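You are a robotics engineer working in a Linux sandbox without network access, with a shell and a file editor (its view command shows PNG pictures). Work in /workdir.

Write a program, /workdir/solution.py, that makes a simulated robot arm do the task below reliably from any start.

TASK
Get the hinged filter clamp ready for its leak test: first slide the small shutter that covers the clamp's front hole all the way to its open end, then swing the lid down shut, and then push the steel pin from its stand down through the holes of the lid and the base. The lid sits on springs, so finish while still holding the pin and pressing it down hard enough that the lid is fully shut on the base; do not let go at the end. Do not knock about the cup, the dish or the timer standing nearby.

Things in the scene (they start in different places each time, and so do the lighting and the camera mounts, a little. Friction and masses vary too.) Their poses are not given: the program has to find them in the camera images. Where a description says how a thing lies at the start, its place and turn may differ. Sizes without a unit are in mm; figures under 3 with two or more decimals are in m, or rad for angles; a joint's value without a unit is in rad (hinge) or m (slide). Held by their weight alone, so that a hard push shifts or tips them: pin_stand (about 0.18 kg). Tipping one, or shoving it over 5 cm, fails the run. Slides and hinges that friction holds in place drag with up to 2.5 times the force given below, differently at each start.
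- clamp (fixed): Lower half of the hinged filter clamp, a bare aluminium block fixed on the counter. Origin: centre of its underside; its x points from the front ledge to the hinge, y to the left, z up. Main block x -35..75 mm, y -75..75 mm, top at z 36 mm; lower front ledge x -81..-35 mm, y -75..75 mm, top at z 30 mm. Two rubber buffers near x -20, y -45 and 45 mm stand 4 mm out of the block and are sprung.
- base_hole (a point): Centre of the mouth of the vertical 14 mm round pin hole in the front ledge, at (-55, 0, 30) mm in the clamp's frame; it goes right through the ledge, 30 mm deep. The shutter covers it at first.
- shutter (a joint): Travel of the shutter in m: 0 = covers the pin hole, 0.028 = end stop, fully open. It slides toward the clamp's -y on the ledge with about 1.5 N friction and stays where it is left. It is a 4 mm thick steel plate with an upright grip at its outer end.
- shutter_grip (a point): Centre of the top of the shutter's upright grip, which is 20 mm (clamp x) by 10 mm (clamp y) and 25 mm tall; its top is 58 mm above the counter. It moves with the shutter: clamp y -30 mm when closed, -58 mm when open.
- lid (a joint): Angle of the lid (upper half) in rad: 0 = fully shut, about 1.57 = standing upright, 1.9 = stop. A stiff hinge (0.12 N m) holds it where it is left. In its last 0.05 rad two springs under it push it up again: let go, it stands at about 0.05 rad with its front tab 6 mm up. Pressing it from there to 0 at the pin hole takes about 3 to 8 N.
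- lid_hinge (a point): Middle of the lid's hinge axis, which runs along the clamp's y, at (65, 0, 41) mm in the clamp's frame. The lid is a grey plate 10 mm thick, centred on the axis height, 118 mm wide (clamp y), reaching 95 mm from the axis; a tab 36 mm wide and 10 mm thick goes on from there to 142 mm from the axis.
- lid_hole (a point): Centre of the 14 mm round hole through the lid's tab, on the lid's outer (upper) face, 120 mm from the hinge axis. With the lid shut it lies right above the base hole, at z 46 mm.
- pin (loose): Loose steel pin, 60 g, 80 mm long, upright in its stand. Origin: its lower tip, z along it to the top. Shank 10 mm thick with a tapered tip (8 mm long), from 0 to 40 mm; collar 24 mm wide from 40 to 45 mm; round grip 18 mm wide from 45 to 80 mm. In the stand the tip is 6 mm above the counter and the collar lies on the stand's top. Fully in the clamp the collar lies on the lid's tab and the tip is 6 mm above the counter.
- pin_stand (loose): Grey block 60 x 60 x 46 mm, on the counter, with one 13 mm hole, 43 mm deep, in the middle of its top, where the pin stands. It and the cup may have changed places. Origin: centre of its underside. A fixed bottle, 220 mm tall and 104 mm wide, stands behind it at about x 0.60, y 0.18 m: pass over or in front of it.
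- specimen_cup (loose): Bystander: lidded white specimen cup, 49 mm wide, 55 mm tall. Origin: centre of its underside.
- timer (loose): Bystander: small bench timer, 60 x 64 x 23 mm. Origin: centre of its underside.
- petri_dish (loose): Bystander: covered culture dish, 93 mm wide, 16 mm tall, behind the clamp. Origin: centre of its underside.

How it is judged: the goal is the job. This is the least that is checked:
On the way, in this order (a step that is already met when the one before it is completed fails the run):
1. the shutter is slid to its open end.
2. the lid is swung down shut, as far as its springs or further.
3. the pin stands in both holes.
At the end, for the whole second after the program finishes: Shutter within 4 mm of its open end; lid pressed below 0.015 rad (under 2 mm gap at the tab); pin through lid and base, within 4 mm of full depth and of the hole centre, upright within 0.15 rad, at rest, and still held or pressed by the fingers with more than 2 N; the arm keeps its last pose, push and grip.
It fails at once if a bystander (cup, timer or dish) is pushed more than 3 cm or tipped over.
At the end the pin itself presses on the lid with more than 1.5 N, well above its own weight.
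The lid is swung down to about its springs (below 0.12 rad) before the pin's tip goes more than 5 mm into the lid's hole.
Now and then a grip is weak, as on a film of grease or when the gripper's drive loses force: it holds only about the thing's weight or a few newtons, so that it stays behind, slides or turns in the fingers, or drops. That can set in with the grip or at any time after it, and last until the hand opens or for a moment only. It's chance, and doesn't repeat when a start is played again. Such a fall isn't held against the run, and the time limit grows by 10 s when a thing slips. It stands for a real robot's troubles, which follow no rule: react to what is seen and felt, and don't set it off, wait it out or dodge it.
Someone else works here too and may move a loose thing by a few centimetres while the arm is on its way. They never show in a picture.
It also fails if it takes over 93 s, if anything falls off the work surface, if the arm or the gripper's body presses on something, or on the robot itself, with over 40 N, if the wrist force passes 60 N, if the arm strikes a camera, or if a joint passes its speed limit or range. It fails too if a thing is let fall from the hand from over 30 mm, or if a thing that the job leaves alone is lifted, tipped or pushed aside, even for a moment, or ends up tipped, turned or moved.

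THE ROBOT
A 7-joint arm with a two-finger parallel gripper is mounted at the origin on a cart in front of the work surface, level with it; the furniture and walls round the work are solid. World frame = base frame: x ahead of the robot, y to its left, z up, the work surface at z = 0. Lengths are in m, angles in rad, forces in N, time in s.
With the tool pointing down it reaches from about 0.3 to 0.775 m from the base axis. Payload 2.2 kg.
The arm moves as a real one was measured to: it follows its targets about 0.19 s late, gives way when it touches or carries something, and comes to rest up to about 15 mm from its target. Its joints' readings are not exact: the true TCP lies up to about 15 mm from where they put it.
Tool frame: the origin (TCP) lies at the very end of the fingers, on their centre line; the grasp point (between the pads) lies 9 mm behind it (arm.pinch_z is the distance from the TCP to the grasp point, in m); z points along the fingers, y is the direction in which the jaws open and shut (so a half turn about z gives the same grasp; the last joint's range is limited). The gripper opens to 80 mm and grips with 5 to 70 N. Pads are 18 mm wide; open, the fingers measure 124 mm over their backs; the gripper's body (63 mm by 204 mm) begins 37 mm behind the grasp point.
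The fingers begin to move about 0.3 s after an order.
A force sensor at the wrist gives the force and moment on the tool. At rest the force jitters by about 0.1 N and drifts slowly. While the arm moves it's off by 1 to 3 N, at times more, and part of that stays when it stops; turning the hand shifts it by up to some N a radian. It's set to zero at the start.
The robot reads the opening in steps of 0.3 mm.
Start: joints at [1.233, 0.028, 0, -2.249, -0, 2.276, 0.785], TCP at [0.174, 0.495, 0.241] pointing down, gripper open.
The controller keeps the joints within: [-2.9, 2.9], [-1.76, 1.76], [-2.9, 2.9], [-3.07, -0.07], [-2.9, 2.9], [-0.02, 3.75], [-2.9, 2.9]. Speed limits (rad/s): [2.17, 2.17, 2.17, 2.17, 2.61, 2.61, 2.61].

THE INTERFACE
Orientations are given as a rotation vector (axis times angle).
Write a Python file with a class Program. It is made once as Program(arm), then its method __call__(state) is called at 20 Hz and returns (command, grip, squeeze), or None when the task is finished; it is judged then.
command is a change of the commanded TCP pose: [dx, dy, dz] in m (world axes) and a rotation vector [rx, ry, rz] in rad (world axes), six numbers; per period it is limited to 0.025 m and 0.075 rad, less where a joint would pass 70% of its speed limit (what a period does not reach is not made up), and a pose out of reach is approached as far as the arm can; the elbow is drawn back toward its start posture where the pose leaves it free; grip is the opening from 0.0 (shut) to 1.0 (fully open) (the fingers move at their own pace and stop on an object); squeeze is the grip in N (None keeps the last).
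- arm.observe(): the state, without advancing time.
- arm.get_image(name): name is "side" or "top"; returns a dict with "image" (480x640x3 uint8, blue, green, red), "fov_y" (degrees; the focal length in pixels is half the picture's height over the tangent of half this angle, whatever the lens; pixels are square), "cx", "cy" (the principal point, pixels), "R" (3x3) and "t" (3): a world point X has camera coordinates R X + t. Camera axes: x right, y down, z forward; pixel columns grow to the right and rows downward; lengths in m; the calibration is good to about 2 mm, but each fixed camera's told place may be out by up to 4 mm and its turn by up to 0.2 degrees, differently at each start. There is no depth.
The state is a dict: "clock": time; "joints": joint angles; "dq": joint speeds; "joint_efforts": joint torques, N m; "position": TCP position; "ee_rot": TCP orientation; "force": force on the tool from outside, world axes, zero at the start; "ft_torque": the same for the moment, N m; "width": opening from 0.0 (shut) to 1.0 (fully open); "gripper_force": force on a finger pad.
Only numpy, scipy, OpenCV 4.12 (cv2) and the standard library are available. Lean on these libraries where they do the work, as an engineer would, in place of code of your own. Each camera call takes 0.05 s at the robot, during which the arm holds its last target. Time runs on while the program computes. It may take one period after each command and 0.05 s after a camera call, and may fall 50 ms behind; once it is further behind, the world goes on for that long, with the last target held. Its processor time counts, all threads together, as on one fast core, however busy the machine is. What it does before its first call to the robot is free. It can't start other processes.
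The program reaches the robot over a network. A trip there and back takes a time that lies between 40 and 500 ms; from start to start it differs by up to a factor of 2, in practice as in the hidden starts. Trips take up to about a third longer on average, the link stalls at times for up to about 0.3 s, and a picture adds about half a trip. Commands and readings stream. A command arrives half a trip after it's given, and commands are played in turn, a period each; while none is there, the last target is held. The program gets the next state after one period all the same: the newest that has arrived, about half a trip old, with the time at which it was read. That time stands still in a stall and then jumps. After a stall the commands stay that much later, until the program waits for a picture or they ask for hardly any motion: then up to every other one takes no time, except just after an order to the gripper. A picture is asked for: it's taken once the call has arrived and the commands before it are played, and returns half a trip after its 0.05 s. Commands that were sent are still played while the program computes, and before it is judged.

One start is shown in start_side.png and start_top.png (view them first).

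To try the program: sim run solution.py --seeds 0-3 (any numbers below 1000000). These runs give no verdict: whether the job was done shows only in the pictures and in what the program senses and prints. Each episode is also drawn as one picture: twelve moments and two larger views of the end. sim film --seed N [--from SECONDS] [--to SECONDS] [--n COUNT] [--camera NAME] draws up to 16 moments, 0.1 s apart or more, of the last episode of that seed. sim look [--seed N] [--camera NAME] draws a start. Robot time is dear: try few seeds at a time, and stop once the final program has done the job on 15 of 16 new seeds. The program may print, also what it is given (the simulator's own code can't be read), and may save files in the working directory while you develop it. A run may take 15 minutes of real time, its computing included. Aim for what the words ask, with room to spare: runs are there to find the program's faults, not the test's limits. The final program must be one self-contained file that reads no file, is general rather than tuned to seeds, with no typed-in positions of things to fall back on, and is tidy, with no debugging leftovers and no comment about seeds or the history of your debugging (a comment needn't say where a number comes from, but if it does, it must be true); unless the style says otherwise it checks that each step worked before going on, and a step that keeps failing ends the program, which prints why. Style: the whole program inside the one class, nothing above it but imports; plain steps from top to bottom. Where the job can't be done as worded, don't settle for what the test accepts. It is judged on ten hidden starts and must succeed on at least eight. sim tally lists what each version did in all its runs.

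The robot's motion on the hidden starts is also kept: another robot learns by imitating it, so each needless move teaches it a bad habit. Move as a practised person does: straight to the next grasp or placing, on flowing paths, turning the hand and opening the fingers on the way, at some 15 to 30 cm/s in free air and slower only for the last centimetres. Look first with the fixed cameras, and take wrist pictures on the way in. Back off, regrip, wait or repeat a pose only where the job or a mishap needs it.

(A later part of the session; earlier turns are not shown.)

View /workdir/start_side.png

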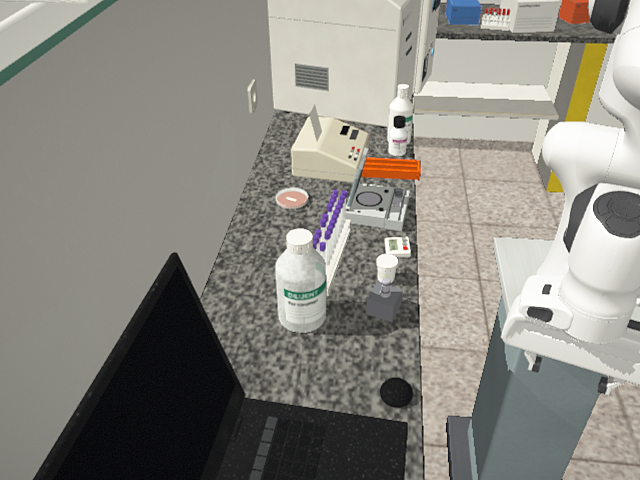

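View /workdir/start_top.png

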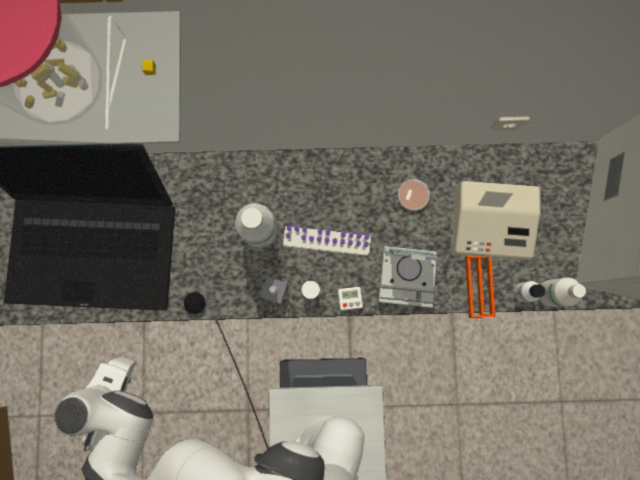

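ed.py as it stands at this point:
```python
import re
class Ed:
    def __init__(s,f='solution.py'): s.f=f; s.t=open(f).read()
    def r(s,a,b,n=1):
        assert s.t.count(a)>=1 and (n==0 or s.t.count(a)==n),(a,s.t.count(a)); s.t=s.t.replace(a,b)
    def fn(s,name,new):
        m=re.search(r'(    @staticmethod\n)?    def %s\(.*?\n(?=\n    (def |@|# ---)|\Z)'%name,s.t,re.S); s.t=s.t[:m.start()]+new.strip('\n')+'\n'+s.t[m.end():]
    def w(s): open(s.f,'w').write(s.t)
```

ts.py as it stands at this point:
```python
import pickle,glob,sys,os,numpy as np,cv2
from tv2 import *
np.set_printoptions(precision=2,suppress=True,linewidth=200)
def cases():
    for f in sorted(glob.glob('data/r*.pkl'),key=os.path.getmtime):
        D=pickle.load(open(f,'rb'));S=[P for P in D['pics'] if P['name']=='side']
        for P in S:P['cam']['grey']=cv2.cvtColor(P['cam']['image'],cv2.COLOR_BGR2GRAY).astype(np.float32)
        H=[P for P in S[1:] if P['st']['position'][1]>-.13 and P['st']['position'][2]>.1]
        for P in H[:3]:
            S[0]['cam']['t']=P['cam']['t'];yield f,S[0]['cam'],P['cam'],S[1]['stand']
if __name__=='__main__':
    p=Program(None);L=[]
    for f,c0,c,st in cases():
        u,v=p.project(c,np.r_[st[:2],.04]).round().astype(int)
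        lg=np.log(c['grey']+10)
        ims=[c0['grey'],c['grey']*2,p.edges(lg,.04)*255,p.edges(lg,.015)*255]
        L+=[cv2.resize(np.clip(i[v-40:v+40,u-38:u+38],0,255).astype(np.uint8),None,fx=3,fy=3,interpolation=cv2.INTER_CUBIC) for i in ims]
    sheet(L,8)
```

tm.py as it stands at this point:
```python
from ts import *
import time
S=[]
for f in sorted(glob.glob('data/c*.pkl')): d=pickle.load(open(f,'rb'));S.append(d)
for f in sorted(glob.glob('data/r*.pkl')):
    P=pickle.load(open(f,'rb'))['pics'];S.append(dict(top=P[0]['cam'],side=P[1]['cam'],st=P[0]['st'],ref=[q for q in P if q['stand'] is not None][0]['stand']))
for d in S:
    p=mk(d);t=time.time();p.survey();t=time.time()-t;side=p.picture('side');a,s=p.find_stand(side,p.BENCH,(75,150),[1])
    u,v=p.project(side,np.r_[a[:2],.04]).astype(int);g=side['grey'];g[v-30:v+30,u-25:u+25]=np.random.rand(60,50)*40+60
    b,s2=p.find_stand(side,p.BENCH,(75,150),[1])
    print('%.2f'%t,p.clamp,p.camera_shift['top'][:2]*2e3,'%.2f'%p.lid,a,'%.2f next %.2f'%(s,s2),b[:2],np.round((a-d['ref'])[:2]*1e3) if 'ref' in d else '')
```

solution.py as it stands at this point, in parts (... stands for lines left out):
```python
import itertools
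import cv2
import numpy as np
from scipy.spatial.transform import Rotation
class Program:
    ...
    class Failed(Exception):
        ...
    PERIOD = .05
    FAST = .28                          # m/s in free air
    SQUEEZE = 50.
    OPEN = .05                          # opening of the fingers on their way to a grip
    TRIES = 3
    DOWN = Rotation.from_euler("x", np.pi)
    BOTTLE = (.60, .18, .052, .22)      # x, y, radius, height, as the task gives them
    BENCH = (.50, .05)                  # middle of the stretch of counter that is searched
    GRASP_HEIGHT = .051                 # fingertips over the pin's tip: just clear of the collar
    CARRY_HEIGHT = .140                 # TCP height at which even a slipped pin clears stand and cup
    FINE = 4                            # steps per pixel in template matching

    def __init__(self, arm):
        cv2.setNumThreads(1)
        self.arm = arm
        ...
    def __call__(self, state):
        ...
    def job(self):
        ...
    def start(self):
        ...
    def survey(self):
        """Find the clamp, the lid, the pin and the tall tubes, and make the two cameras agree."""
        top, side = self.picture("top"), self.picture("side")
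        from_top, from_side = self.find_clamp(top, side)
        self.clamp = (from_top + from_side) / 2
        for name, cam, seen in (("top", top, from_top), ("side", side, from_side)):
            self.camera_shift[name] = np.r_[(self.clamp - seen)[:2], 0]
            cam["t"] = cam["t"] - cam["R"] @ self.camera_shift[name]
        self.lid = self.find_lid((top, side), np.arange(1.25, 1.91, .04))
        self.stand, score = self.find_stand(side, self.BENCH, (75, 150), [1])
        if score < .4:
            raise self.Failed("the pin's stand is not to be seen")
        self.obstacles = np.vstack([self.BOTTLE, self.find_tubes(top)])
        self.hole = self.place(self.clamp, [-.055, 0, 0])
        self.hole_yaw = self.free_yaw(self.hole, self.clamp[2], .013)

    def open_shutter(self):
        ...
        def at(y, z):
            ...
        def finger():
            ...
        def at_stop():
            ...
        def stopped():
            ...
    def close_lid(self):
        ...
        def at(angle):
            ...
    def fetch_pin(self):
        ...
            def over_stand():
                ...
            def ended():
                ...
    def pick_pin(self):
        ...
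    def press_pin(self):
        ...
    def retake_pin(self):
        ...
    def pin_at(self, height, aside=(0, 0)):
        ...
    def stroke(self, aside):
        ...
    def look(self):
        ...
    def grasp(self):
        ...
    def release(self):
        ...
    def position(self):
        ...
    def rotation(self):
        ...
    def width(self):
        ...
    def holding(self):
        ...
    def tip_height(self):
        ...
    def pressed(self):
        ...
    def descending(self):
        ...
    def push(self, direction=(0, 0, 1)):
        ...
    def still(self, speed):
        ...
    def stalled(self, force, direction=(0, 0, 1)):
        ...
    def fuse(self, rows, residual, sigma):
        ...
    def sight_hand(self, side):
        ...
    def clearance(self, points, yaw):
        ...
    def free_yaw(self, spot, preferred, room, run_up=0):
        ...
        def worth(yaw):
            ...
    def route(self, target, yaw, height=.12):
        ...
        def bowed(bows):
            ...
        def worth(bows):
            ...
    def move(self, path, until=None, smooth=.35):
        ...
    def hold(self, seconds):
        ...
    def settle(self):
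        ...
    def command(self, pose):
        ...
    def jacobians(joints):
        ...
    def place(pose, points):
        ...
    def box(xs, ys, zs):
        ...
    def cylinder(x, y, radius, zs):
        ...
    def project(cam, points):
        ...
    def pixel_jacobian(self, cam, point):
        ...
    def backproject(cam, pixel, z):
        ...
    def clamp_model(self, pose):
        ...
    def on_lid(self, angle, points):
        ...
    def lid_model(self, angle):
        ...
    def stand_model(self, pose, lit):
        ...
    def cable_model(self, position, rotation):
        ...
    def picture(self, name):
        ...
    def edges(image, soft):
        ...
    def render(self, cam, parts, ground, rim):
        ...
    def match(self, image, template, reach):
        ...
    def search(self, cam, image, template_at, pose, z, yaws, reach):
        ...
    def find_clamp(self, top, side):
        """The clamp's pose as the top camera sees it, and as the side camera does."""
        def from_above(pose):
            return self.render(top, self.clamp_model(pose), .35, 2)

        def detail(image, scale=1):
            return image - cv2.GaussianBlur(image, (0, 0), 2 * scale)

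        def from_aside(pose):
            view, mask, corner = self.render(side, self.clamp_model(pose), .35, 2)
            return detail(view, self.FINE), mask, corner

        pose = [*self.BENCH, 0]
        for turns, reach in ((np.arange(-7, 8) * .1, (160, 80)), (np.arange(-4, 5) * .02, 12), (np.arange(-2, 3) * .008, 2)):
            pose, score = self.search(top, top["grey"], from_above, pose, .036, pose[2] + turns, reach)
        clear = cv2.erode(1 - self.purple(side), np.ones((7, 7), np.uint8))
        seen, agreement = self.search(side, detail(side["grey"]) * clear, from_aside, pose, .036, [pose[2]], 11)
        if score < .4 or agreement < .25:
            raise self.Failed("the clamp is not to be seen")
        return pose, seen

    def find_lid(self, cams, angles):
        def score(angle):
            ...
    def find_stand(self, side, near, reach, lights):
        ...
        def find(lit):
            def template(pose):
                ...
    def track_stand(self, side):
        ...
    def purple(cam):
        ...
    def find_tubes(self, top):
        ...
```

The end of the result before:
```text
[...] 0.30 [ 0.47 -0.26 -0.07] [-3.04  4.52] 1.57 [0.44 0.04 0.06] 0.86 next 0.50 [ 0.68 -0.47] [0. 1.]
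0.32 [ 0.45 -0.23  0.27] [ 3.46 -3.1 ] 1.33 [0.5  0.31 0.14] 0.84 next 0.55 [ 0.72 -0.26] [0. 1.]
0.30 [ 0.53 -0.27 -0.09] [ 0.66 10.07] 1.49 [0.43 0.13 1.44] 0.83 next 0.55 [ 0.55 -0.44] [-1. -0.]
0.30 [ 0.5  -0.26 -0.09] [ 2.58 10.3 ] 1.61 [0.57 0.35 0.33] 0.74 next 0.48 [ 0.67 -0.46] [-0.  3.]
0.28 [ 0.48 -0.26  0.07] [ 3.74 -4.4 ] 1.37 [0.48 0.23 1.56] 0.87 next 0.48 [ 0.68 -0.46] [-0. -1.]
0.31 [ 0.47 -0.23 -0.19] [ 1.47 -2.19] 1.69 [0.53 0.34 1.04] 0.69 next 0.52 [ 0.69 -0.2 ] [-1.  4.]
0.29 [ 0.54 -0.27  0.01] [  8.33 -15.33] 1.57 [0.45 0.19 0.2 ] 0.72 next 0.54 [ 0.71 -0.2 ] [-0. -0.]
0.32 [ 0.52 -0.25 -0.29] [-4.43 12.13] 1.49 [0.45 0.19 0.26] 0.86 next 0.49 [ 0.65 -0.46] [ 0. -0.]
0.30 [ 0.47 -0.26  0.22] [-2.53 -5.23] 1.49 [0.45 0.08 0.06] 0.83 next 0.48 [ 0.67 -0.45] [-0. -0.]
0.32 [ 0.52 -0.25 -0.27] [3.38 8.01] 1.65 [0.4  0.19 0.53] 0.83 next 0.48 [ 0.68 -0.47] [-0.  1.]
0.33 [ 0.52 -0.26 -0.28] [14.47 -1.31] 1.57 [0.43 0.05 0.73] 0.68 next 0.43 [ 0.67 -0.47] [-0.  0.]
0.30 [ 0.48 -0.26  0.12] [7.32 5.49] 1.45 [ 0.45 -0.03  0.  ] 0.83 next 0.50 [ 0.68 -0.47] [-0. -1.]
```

```bash
cd /workdir; python3 - <<'E'
from ed import *
e=Ed()
e.r('''        self.stand, score = self.find_stand(side, self.BENCH, (75, 150), [1])
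''','''        self.stand, score = max((self.find_stand(side, patch, (70, 45), [1]) for patch in self.STAND_PATCHES),
                                key=lambda found: found[1])
''')
e.r("        pose = [*self.BENCH, 0]\n","        pose = [*self.CLAMP_PATCH, 0]\n")
e.r("(160, 80))","(130, 70))")
e.r("    BENCH = (.50, .05)                  # middle of the stretch of counter that is searched\n",
"""    # Middles of the stretches of counter that are searched; smaller ones for the stand, as its looks vary.
    CLAMP_PATCH = (.55, -.1)
    STAND_PATCHES = ((.48, -.02), (.48, .16), (.48, .32))
""")
e.w()
t=open('tm.py').read().replace("p.find_stand(side,p.BENCH,(75,150),[1])","max((p.find_stand(side,q,(70,45),[1]) for q in p.STAND_PATCHES),key=lambda f:f[1])")
t=t.replace("    print('%.2f'%t,p.clamp,p.camera_shift['top'][:2]*2e3,'%.2f'%p.lid,a,'%.2f next %.2f'%(s,s2),b[:2],np.round((a-d['ref'])[:2]*1e3) if 'ref' in d else '')","    print('%.2f/%.2f'%(s,s2),np.round((a-d['ref'])[:2]*1e3) if 'ref' in d else '',end=' | ')\nprint(t)")
open('tm.py','w').write(t)
E
python3 tm.py; python3 -m pyflakes solution.py; awk 'length>120' solution.py; sed -n '/what the arm feels/,$p' solution.py
```

```text
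0.86/0.37  | 0.86/0.45  | 0.83/0.43  | 0.68/0.42  | 0.87/0.35  | 0.84/0.38  | 0.86/0.41  | 0.86/0.37  | 0.75/0.44  | 0.85/0.47  | 0.86/0.41  | 0.69/0.36  | 0.81/0.44  | 0.86/0.40  | 0.83/0.39  | 0.82/0.44  | 0.81/0.42  | 0.87/0.40  | 0.84/0.46  | 0.87/0.44  | 0.79/0.47  | 0.77/0.40  | 0.73/0.38  | 0.83/0.38  | 0.84/0.42  | 0.83/0.36  | 0.67/0.39  | 0.82/0.41  | 0.68/0.42 [30. 25.] | 0.86/0.44 [-20. -41.] | 0.87/0.37 [-0.  1.] | 0.86/0.37 [-0.  1.] | 0.84/0.38 [-0. -0.] | 0.84/0.44 [ 0. -0.] | 0.82/0.44 [0. 0.] | 0.86/0.45 [-0.  0.] | 0.73/0.56 [0. 0.] | 0.75/0.44 [ 0. -0.] | 0.81/0.38 [ 0. -0.] | 0.86/0.41 [-0. -0.] | 0.83/0.43 [-0.  1.] | 0.85/0.42 [-0. -0.] | 0.87/0.35 [-0.  1.] | 0.86/0.38 [-0. -0.] | 0.88/0.38 [0. 0.] | 0.85/0.47 [ 0. -0.] | 0.83/0.42 [0. 0.] | 0.85/0.40 [ 0. -0.] | 0.77/0.43 [-0. -0.] | 0.81/0.43 [-0.  0.] | 0.86/0.41 [ 0. -1.] | 0.86/0.38 [ 0. -0.] | 0.83/0.41 [-0.  1.] | 0.86/0.44 [0. 1.] | 0.87/0.41 [ 0. -0.] | 0.86/0.40 [-0.  0.] | 0.72/0.40 [-0. -0.] | 0.86/0.37 [0. 0.] | 0.83/0.48 [-0. -0.] | 0.83/0.48 [0. 0.] | 0.69/0.36 [ 0. -0.] | 0.83/0.46 [ 0. -0.] | 0.41040468215942383
        for turns, reach in ((np.arange(-7, 8) * .1, (130, 70)), (np.arange(-4, 5) * .02, 12), (np.arange(-2, 3) * .008, 2)):
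    # ------------------------------------------------------------------ what the arm feels
    def position(self):
        return self.state["position"] + self.offset[:3]

    def rotation(self):
        return Rotation.from_rotvec(self.state["ee_rot"])

    def width(self):
        return self.state["width"] * .08

    def holding(self):
        return .012 < self.width() < .026

    def tip_height(self):
        return (self.position() + self.rotation().apply(self.tip))[2]

    def pressed(self):
        """Whether the pin's way down is over: it is pressed firmly on something, or it is gone."""
        return self.stalled(12) or self.push() > 16 or not self.holding()

    def descending(self):
        return self.goal[2] < self.lagging[2] - .002

    def push(self, direction=(0, 0, 1)):
        """Force on the tool along a direction, over what it last read in free air."""
        return (self.state["force"] - self.rest) @ direction

    def still(self, speed):
        elapsed = self.recent[-1]["clock"] - self.recent[0]["clock"]
        return np.linalg.norm(self.recent[-1]["position"] - self.recent[0]["position"]) < speed * min(elapsed, .15)

    def stalled(self, force, direction=(0, 0, 1)):
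        """Whether something rigid has stopped the hand and pushes back with this force."""
        return self.push(direction) > force and self.still(.005)

    def fuse(self, rows, residual, sigma):
        """Kalman update of the offset from measurements that are linear in it."""
        rows = np.atleast_2d(rows)
        spread = rows @ self.offset_cov @ rows.T + np.diag(np.atleast_1d(sigma) ** 2)
        gain = self.offset_cov @ rows.T @ np.linalg.inv(spread)
        self.offset = self.offset + gain @ np.atleast_1d(residual)
        self.offset_cov = self.offset_cov - gain @ rows @ self.offset_cov

    def sight_hand(self, side):
        """Correct the offset from where the side camera sees the cable on the gripper."""
        grey = side["grey"] + 10
        thin_dark = grey / cv2.morphologyEx(grey, cv2.MORPH_CLOSE, np.ones((1, 13), np.uint8))
        parts = self.cable_model(self.position(), self.rotation())
        view, mask, corner = self.render(side, parts, 1, 3)
        mask[:8 * self.FINE] = 0        # the wrist may hide the top of the plug
        score, shift = self.match(thin_dark, (view, mask, corner), 11)
        if score < .5:
            raise self.Failed("the gripper is not to be seen in the side camera")
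        rows = np.c_[self.pixel_jacobian(side, parts[-1][0].mean(0)), [0, 1]]
        self.fuse(rows, shift - [0, self.offset[3]], [.25, .35])

    # ------------------------------------------------------------------ motion
    def clearance(self, points, yaw):
        """Least gap between the hand, at the given TCP positions, and the tall fixed things."""
        apart = self.obstacles[:, :2] - np.reshape(points, (-1, 1, 3))[..., :2]
        yaw = np.reshape(yaw, (-1, 1))
        across = apart[..., 0] * np.cos(yaw) + apart[..., 1] * np.sin(yaw)
        along = abs(apart[..., 1] * np.cos(yaw) - apart[..., 0] * np.sin(yaw))
        body = np.reshape(points, (-1, 1, 3))[..., 2] + .035 < self.obstacles[:, 3]
        length, radius = np.where(body, .085, .03), np.where(body, .033, .015)
        return (np.hypot(across, np.maximum(along - length, 0)) - radius - self.obstacles[:, 2]).min()

    def free_yaw(self, spot, preferred, room, run_up=0):
        """The hand's yaw nearest the preferred one that leaves it room low over a spot and on its way in."""
        def worth(yaw):
            line = self.place([*spot[:2], yaw], [[0, 0, .05], [0, -run_up, .13]])
            return min(self.clearance(line, yaw), room) - .006 * abs(yaw - preferred)

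        return max(np.arange(-1.1, .71, .02), key=worth)

    def route(self, target, yaw, height=.12):
        """Waypoints through free air, bowed round the obstacles and the robot's base no more than is needed."""
        start = self.goal[:3] + self.offset[:3]
        start[2] = max(start[2], height)
        share = np.linspace(0, 1, 13)[1:]
        yaws = self.goal[5] + share * (yaw - self.goal[5])
        early, late = 3 * share * (1 - share) ** 2, 3 * share ** 2 * (1 - share)

        def bowed(bows):
            return start + np.outer(share, target - start) + np.outer(bows[0] * early + bows[1] * late, [1, 0, 0])

        def worth(bows):
            points = bowed(bows)[:-1]
            from_base = np.hypot(points[:, 0], points[:, 1]).min() - .33
            return min(self.clearance(points, yaws[:-1]), from_base, .03) - .04 * np.hypot(*bows)

        best = max(itertools.product(np.arange(-8, 6) * .03, repeat=2), key=worth)
        return [(point, turn, self.FAST) for point, turn in zip(bowed(best), yaws)]

    def move(self, path, until=None, smooth=.35):
        """Follow waypoints (position, yaw, speed[, new opening]) with rounded corners.

        Returns True if `until` cut the move short.
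        """
        poses, times, orders = [self.goal], [0.], []
        for point, yaw, speed, *opening in path:
            poses.append(np.r_[point - self.offset[:3], 0, 0, yaw])
            change = poses[-1] - poses[-2]
            speed *= np.interp(np.hypot(*point[:2]), [.68, .78], [1, .45])      # the joints race near full reach
            orders += [(times[-1], value) for value in opening]
            times.append(times[-1] + max(np.linalg.norm(change[:3]) / speed, np.linalg.norm(change[3:]), 1e-3))
        clock = np.arange(self.PERIOD - smooth, times[-1] + smooth + self.PERIOD, self.PERIOD)
        window = np.hanning(round(smooth / self.PERIOD) + 3)[1:-1]
        track = np.array([np.convolve(np.interp(clock, times, column), window / window.sum(), "valid")
                          for column in np.transpose(poses)]).T
        for now, pose in zip(clock + smooth / 2, track):
            if until and until():
                return True
            while orders and orders[0][0] <= now:
                self.opening = orders.pop(0)[1]
            yield self.command(pose)
        return False

    def hold(self, seconds):
        for _ in range(round(seconds / self.PERIOD)):
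            yield self.command(self.goal)

    def settle(self):
        """Hold the target until the arm has caught up with it."""
        for count in range(40):
            if count >= 4 and self.still(.015):
                return
            yield self.command(self.goal)

    def command(self, pose):
        """One period's order for a pose.

        The arm acts as a spring with friction in its joints. The order leads the pose by what that
        friction holds back, and by what keeps a downward push from also pushing sideways.
        """
        joints = self.state["joints"]
        at_tcp, at_flange = self.jacobians(joints)
        stiffness = np.diag([40, 30, 50, 25, 35, 25, 10]) + at_flange.T @ np.diag([400] * 3 + [15] * 3) @ at_flange
        give = at_tcp @ np.linalg.inv(stiffness)
        inverse = np.linalg.pinv(at_tcp)
        motion = .35 * (pose - self.lagging)
        self.lagging = self.lagging + motion
        elbow = .018 * (np.eye(7) - inverse @ at_tcp) @ (self.posture - joints)
        self.slide = np.clip(self.slide + (inverse @ motion + elbow) / .002, -1, 1)
        lead = give @ (self.slide * [.85, 1.15, .6, .8, .4, .75, .4] - [0, .27, 0, .2, 0, .14, 0])
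        self.load += .4 * (max(self.push() - 3, 0) - self.load)
        lead -= self.load * (give @ at_tcp[2]) * [1, 1, 0, 1, 1, 1]
        rotation = Rotation.from_rotvec(lead[3:]) * Rotation.from_rotvec(pose[3:]) * self.DOWN
        step = np.clip(pose[:3] + lead[:3] - self.sent[0], -.022, .022)
        turn = np.clip((rotation * self.sent[1].inv()).as_rotvec(), -.06, .06)
        self.goal, self.sent = pose, (self.sent[0] + step, Rotation.from_rotvec(turn) * self.sent[1])
        return np.r_[step, turn], self.opening / .08, self.squeeze

    @staticmethod
    def jacobians(joints):
        """The arm's Jacobians at the TCP and at the flange."""
        links = [(0, .333, 0), (0, 0, -1), (0, .316, 1), (.0825, 0, 1), (-.0825, .384, -1), (0, 0, 1), (.088, 0, 1)]
        frame, origin, axes, origins = np.eye(3), np.zeros(3), [], []
        for (length, rise, twist), angle in zip(links, joints):
            origin = origin + frame[:, 0] * length
            frame = frame @ Rotation.from_euler("XZ", [twist * np.pi / 2, angle]).as_matrix()
            origin = origin + frame[:, 2] * rise
            axes.append(frame[:, 2])
            origins.append(origin)
        return [np.hstack([np.cross(axes, origin + frame[:, 2] * reach - origins), axes]).T for reach in (.219, .107)]

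    # ------------------------------------------------------------------ geometry
    @staticmethod
    def place(pose, points):
        """Points given in the frame of a thing at (x, y, yaw), in the world."""
        return Rotation.from_euler("z", pose[2]).apply(points) + [pose[0], pose[1], 0]

    @staticmethod
    def box(xs, ys, zs):
        return np.array([[x, y, z] for x in xs for y in ys for z in zs], float)

    @staticmethod
    def cylinder(x, y, radius, zs):
        turn = np.linspace(0, 2 * np.pi, 24, endpoint=False)
        return np.vstack([np.c_[x + radius * np.cos(turn), y + radius * np.sin(turn), 0 * turn + z]
                          for z in zs])

    @staticmethod
    def project(cam, points):
        local = points @ cam["R"].T + cam["t"]
        return local[..., :2] / local[..., 2:] * cam["focal"] + [cam["cx"], cam["cy"]]

    def pixel_jacobian(self, cam, point):
        return (self.project(cam, point + 1e-4 * np.eye(3)) - self.project(cam, point)).T / 1e-4

    @staticmethod
    def backproject(cam, pixel, z):
        ray = cam["R"].T @ np.r_[(pixel - [cam["cx"], cam["cy"]]) / cam["focal"], 1]
        eye = -cam["R"].T @ cam["t"]
        return eye + ray * (z - eye[2]) / ray[2]

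    # ------------------------------------------------------------------ models
    # A model is a list of (points of a convex part, shade), drawn in turn.
    def clamp_model(self, pose):
        wide = (-.075, .075)
        parts = [(self.box((-.081, .055), wide, (0, .030)), .5),
                 (self.box((-.081, -.035), wide, (.030,)), 1),
                 (self.box((-.035, .055), wide, (.036,)), 1),
                 (self.cylinder(.020, 0, .036, (.036,)), .2),
                 (self.cylinder(.020, 0, .0325, (.036,)), .9)]
        parts += [(self.box((x - .001, x + .001), wide, (.031,)), .4) for x in (-.069, -.041)]
        parts += [(self.cylinder(-.020, y, .0055, (.036, .040)), 0) for y in (-.045, .045)]
        parts += [(self.box((-.065, -.045), (-.035, -.025), (.034, .058)), .4)]
        return [(self.place(pose, points), shade) for points, shade in parts]

    def on_lid(self, angle, points):
        """Points given as (distance from the hinge, y, height over the mid-plane), in the clamp's frame."""
        swing = Rotation.from_euler("y", angle)
        return swing.apply(np.multiply(points, [-1, 1, 1])) + [.065, 0, .041]

    def lid_model(self, angle):
        thick = (-.005, .005)
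        parts = [(self.box((0, .095), (-.059, .059), thick), .1),
                 (self.box((.095,), (-.059, .059), thick), .5),
                 (self.box((.095, .142), (-.018, .018), thick), .6),
                 (self.box((.142,), (-.018, .018), thick), 1)]
        return [(self.place(self.clamp, self.on_lid(angle, points)), shade) for points, shade in parts]

    def stand_model(self, pose, lit):
        half = (-.03, .03)
        parts = [(self.box(half, half, (0, .046)), 0),
                 (self.box(half, half, (.046,)), .5 * lit),
                 (self.cylinder(0, 0, .012, (.046, .051)), .2),
                 (self.cylinder(0, 0, .012, (.051,)), .2 + .8 * lit),
                 (self.cylinder(0, 0, .009, (.051, .061)), .2),
                 (self.cylinder(0, 0, .009, (.061, .063)), -.2),
                 (self.cylinder(0, 0, .009, (.063, .082)), .2),
                 (self.cylinder(0, 0, .009, (.082, .084)), -.2),
                 (self.cylinder(0, 0, .009, (.084, .086)), .2),
                 (self.cylinder(0, 0, .009, (.086,)), .2 + .8 * lit)]
        return [(self.place(pose, points), shade) for points, shade in parts]

    def cable_model(self, position, rotation):
        """The dark plug and cable at the end of the gripper's body."""
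        ball = np.vstack([np.eye(3), -np.eye(3), self.box(*[(-.577, .577)] * 3)])
        runs = [(.0055, [(-.060, -.133), (-.083, -.133)]),
                (.0020, [(-.083, -.133), (-.097, -.132), (-.103, -.122), (-.103, -.105), (-.099, -.097)])]
        return [(position + rotation.apply(np.vstack([radius * ball + [0, *a], radius * ball + [0, *b]])), 0)
                for radius, line in runs for a, b in zip(line, line[1:])]

    # ------------------------------------------------------------------ vision
    def picture(self, name):
        cam = dict(self.arm.get_image(name))
        self.state = self.arm.observe()
        cam["focal"] = cam["image"].shape[0] / 2 / np.tan(np.radians(cam["fov_y"]) / 2)
        cam["t"] = cam["t"] - cam["R"] @ self.camera_shift[name]
        cam["grey"] = cv2.cvtColor(cam["image"], cv2.COLOR_BGR2GRAY).astype(np.float32)
        return cam

    @staticmethod
    def edges(image, soft):
        """Edge strength from 0 to 1, levelling off above the slope `soft`."""
        slope = np.hypot(cv2.Sobel(image, cv2.CV_32F, 1, 0), cv2.Sobel(image, cv2.CV_32F, 0, 1)) / 8
        return slope / (slope + soft)

    def render(self, cam, parts, ground, rim):
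        """Fine-grained view of a model, the mask of its outline plus `rim` pixels, and its corner pixel."""
        outlines = [self.project(cam, points) for points, _ in parts]
        corner = np.floor(np.vstack(outlines).min(0)).astype(int) - rim - 1
        size = (np.ceil(np.vstack(outlines).max(0)).astype(int) + rim + 2 - corner) * self.FINE
        view = np.full(size[::-1], ground, np.float32)
        mask = np.zeros(size[::-1], np.uint8)
        for outline, (_, shade) in zip(outlines, parts):
            hull = cv2.convexHull(np.int32(((outline - corner + .5) * self.FINE - .5) * 16 + .5))
            cv2.fillConvexPoly(view, hull, shade, shift=4)
            cv2.fillConvexPoly(mask, hull, 1, shift=4)
        mask = cv2.dilate(mask, cv2.getStructuringElement(cv2.MORPH_ELLIPSE, (2 * rim * self.FINE + 1,) * 2))
        return cv2.GaussianBlur(view, (0, 0), .6 * self.FINE), mask.astype(np.float32), corner

    def match(self, image, template, reach):
        """Best correlation of a rendered template within `reach` pixels (across, down), and the shift to it."""
        view, mask, corner = template
        reach = np.broadcast_to(reach, 2)
        fine = reach.max() <= 11
        size = np.array(view.shape[::-1]) // self.FINE
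        span = size + 2 * reach
        window = cv2.getRectSubPix(image, span.tolist(), (corner - reach + (span - 1) / 2).tolist())
        if fine:
            window = cv2.resize(window, None, fx=self.FINE, fy=self.FINE, interpolation=cv2.INTER_CUBIC)
        else:
            view, mask = (cv2.resize(a, size.tolist(), interpolation=cv2.INTER_AREA) for a in (view, mask))
        weights = mask * (view - np.average(view, weights=mask))
        product, total, squares = (cv2.matchTemplate(a, b, cv2.TM_CCORR) for a, b in
                                   ((window, weights), (window, mask), (window * window, mask)))
        spread = np.maximum(squares - total ** 2 / mask.sum(), 1e-3 * mask.sum())
        scores = product / np.sqrt(spread * (weights * view).sum())
        _, score, _, best = cv2.minMaxLoc(scores)
        return score, np.array(best) / (self.FINE if fine else 1) - reach

    def search(self, cam, image, template_at, pose, z, yaws, reach):
        """Best pose (x, y, yaw) of a thing near `pose`, whose features lie at about height z, and its score."""
        score, shift, yaw = max((self.match(image, template_at([pose[0], pose[1], yaw]), reach) + (yaw,)
                                 for yaw in yaws), key=lambda found: found[0])
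        pixel = self.project(cam, np.array([pose[0], pose[1], z])) + shift
        return np.r_[self.backproject(cam, pixel, z)[:2], yaw], score

    def find_clamp(self, top, side):
        """The clamp's pose as the top camera sees it, and as the side camera does."""
        def from_above(pose):
            return self.render(top, self.clamp_model(pose), .35, 2)

        def detail(image, scale=1):
            return image - cv2.GaussianBlur(image, (0, 0), 2 * scale)

        def from_aside(pose):
            view, mask, corner = self.render(side, self.clamp_model(pose), .35, 2)
            return detail(view, self.FINE), mask, corner

        pose = [*self.CLAMP_PATCH, 0]
        for turns, reach in ((np.arange(-7, 8) * .1, (130, 70)), (np.arange(-4, 5) * .02, 12), (np.arange(-2, 3) * .008, 2)):
            pose, score = self.search(top, top["grey"], from_above, pose, .036, pose[2] + turns, reach)
        clear = cv2.erode(1 - self.purple(side), np.ones((7, 7), np.uint8))
        seen, agreement = self.search(side, detail(side["grey"]) * clear, from_aside, pose, .036, [pose[2]], 11)
        if score < .4 or agreement < .25:
            raise self.Failed("the clamp is not to be seen")
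        return pose, seen

    def find_lid(self, cams, angles):
        def score(angle):
            return sum(self.match(cam["grey"], self.render(cam, self.lid_model(angle), .35, 2), 0)[0] for cam in cams)

        return max(angles, key=score)

    def find_stand(self, side, near, reach, lights):
        """Pose and score of the stand, told from the speckled counter by its plain faces and their edges.

        With a `reach` of 0 pixels only the pose `near` is refined. `lights` holds 1 for lit, 0 for shaded.
        """
        speckle = np.float32(.7)
        image = self.edges(np.log(side["grey"] + 10), .04)
        image[side["grey"] > 215] = speckle     # the white cup is plain too

        def find(lit):
            def template(pose):
                view, mask, corner = self.render(side, self.stand_model(pose, lit), -1, 3)
                return np.maximum(self.edges(view, .04 / self.FINE), speckle * (view < -.5)), mask, corner

            if not np.any(reach):
                return self.search(side, image, template, near, .046, [near[2]], 3)
            pose, _ = self.search(side, image, template, near, .046, np.arange(12) * np.pi / 24, reach)
            return self.search(side, image, template, pose, .046, pose[2] + np.arange(-2, 3) * .06, 3)

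        return max(map(find, lights), key=lambda found: found[1])

    def track_stand(self, side):
        """Update the stand's pose, in case someone has moved it; False if it is not to be seen."""
        pose, score = self.find_stand(side, self.stand, 0, (0, 1))
        if score < .7:
            elsewhere, better = self.find_stand(side, self.stand, 36, (0, 1))
            if better > score + .05:
                pose, score = elsewhere, better
        if score > .4:
            self.stand = pose
        return score > .4

    @staticmethod
    def purple(cam):
        blue, green, red = cv2.split(cam["image"].astype(int))
        return np.uint8((blue > 1.35 * green + 10) & (red > green + 5))

    def find_tubes(self, top):
        """The purple-capped tubes in their rack, as obstacles (x, y, radius, height)."""
        centres = cv2.connectedComponentsWithStats(self.purple(top))[3][1:]
        return np.reshape([[*self.backproject(top, centre, .13)[:2], .012, .13] for centre in centres], (-1, 4))
```

```bash
cd /workdir; python3 - <<'E'
from ed import *
e=Ed()
e.r('''        for turns, reach in ((np.arange(-7, 8) * .1, (130, 70)), (np.arange(-4, 5) * .02, 12), (np.arange(-2, 3) * .008, 2)):
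            pose, score = self.search(top, top["grey"], from_above, pose, .036, pose[2] + turns, reach)
''','''        for count, step, reach in ((7, .1, (130, 70)), (4, .02, 12), (2, .008, 2)):
            yaws = pose[2] + step * np.arange(-count, count + 1)
            pose, score = self.search(top, top["grey"], from_above, pose, .036, yaws, reach)
''')
e.r("def move(self, path, until=None, smooth=.35):","def move(self, path, until=None):")
e.r("        poses, times, orders = [self.goal], [0.], []\n","        smooth = .35                    # seconds over which a corner is rounded\n        poses, times, orders = [self.goal], [0.], []\n")
e.r('''        if score < .4:
            raise self.Failed("the pin's stand''','''        if score < .5:
            raise self.Failed("the pin's stand''')
e.r("        fine = reach.max() <= 11\n","        fine = reach.max() <= 11        # wider searches are made in whole pixels\n")
e.w()
E
python3 - <<'E'
from ts import *
o=[]
for f in glob.glob('data/[cr]*.pkl'):
    d=pickle.load(open(f,'rb'))
    if 'pics' in d: P=d['pics'];d=dict(top=P[0]['cam'],side=P[1]['cam'],st=P[0]['st'])
    p=mk(d);p.survey();s=p.picture('side');uv=p.project(s,p.place(p.stand,p.box((-.02,.02),(-.02,.02),(.046,)))).round().astype(int)
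    o.append(np.median(s['grey'][uv[:,1],uv[:,0]]))
print(np.sort(o)[-8:])
E
sim run solution.py --seeds 200-215 | sed -e 's/(forces smoothed.*limit)//' | grep -v printed:
```

```text
[175.  177.5 177.5 179.5 183.  183.  186.5 186.5]
seed 200: ran (20.54 s, 0.56 s of it while the program computed)
  peaks : {'wrist_N': 25.26, 'joint_speed': 0.28}
    Done: shutter open, pin's tip 5.4 mm over the counter, pressing the lid shut with 22 N.
seed 201: ran (21.28 s, 0.5 s of it while the program computed)
  peaks : {'wrist_N': 23.29, 'joint_speed': 0.29}
    Done: shutter open, pin's tip 5.5 mm over the counter, pressing the lid shut with 19 N.
seed 202: ran (22.07 s, 0.48 s of it while the program computed)
  peaks : {'wrist_N': 22.91, 'joint_speed': 0.29}
    Done: shutter open, pin's tip 5.1 mm over the counter, pressing the lid shut with 22 N.
seed 203: ran (22.44 s, 0.54 s of it while the program computed)
  peaks : {'wrist_N': 25.18, 'joint_speed': 0.34}
    Done: shutter open, pin's tip 6.2 mm over the counter, pressing the lid shut with 19 N.
seed 204: ran (23.09 s, 0.47 s of it while the program computed)
  peaks : {'wrist_N': 26.12, 'joint_speed': 0.43}
    Done: shutter open, pin's tip 6.5 mm over the counter, pressing the lid shut with 19 N.
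seed 205: ran (21.08 s, 0.54 s of it while the program computed)
  peaks : {'wrist_N': 24.69, 'joint_speed': 0.28}
    Done: shutter open, pin's tip 5.9 mm over the counter, pressing the lid shut with 20 N.
seed 206: ran (22.98 s, 0.5 s of it while the program computed)
  peaks : {'wrist_N': 23.06, 'joint_speed': 0.34}
    Done: shutter open, pin's tip 1.2 mm over the counter, pressing the lid shut with 22 N.
seed 207: ran (22.42 s, 0.48 s of it while the program computed)
  peaks : {'wrist_N': 24.03, 'joint_speed': 0.27}
    Done: shutter open, pin's tip 5.6 mm over the counter, pressing the lid shut with 22 N.
seed 208: ran (24.07 s, 0.63 s of it while the program computed)
  peaks : {'wrist_N': 21.42, 'joint_speed': 0.32}
    Done: shutter open, pin's tip 6.4 mm over the counter, pressing the lid shut with 20 N.
seed 209: ran (23.57 s, 0.68 s of it while the program computed)
  peaks : {'wrist_N': 31.28, 'joint_speed': 0.45}
    Done: shutter open, pin's tip 4.7 mm over the counter, pressing the lid shut with 22 N.
seed 210: ran (21.65 s, 0.5 s of it while the program computed)
  peaks : {'wrist_N': 22.58, 'joint_speed': 0.3}
    Done: shutter open, pin's tip 6.1 mm over the counter, pressing the lid shut with 21 N.
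seed 211: ran (23.41 s, 0.48 s of it while the program computed)
  peaks : {'wrist_N': 32.49, 'joint_speed': 0.36}
    Done: shutter open, pin's tip 6.0 mm over the counter, pressing the lid shut with 20 N.
seed 212: ran (22.12 s, 0.47 s of it while the program computed)
  peaks : {'wrist_N': 25.13, 'joint_speed': 0.4}
    Done: shutter open, pin's tip 5.8 mm over the counter, pressing the lid shut with 18 N.
seed 213: ran (22.4 s, 0.47 s of it while the program computed)
  peaks : {'wrist_N': 22.43, 'joint_speed': 0.44}
    Done: shutter open, pin's tip 5.6 mm over the counter, pressing the lid shut with 21 N.
seed 214: ran (26.53 s, 0.49 s of it while the program computed)
  peaks : {'wrist_N': 23.43, 'joint_speed': 0.42}
    Done: shutter open, pin's tip 4.6 mm over the counter, pressing the lid shut with 21 N.
seed 215: ran (21.48 s, 0.51 s of it while the program computed)
  peaks : {'wrist_N': 21.56, 'joint_speed': 0.36}
    Done: shutter open, pin's tip 6.5 mm over the counter, pressing the lid shut with 17 N.
seed 200 drawn, picture: /workdir/pics/film_105_200.png
seed 201 drawn, picture: /workdir/pics/film_105_201.png
seed 202 drawn, picture: /workdir/pics/film_105_202.png
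seed 203 drawn, picture: /workdir/pics/film_105_203.png
seed 204 drawn, picture: /workdir/pics/film_105_204.png
seed 205 drawn, picture: /workdir/pics/film_105_205.png
seed 206 drawn, picture: /workdir/pics/film_105_206.png
seed 207 drawn, picture: /workdir/pics/film_105_207.png
seed 208 drawn, picture: /workdir/pics/film_105_208.png
seed 209 drawn, picture: /workdir/pics/film_105_209.png
seed 210 drawn, picture: /workdir/pics/film_105_210.png
seed 211 drawn, picture: /workdir/pics/film_105_211.png
seed 212 drawn, picture: /workdir/pics/film_105_212.png
seed 213 drawn, picture: /workdir/pics/film_105_213.png
seed 214 drawn, picture: /workdir/pics/film_105_214.png
seed 215 drawn, picture: /workdir/pics/film_105_215.png
16 run
```

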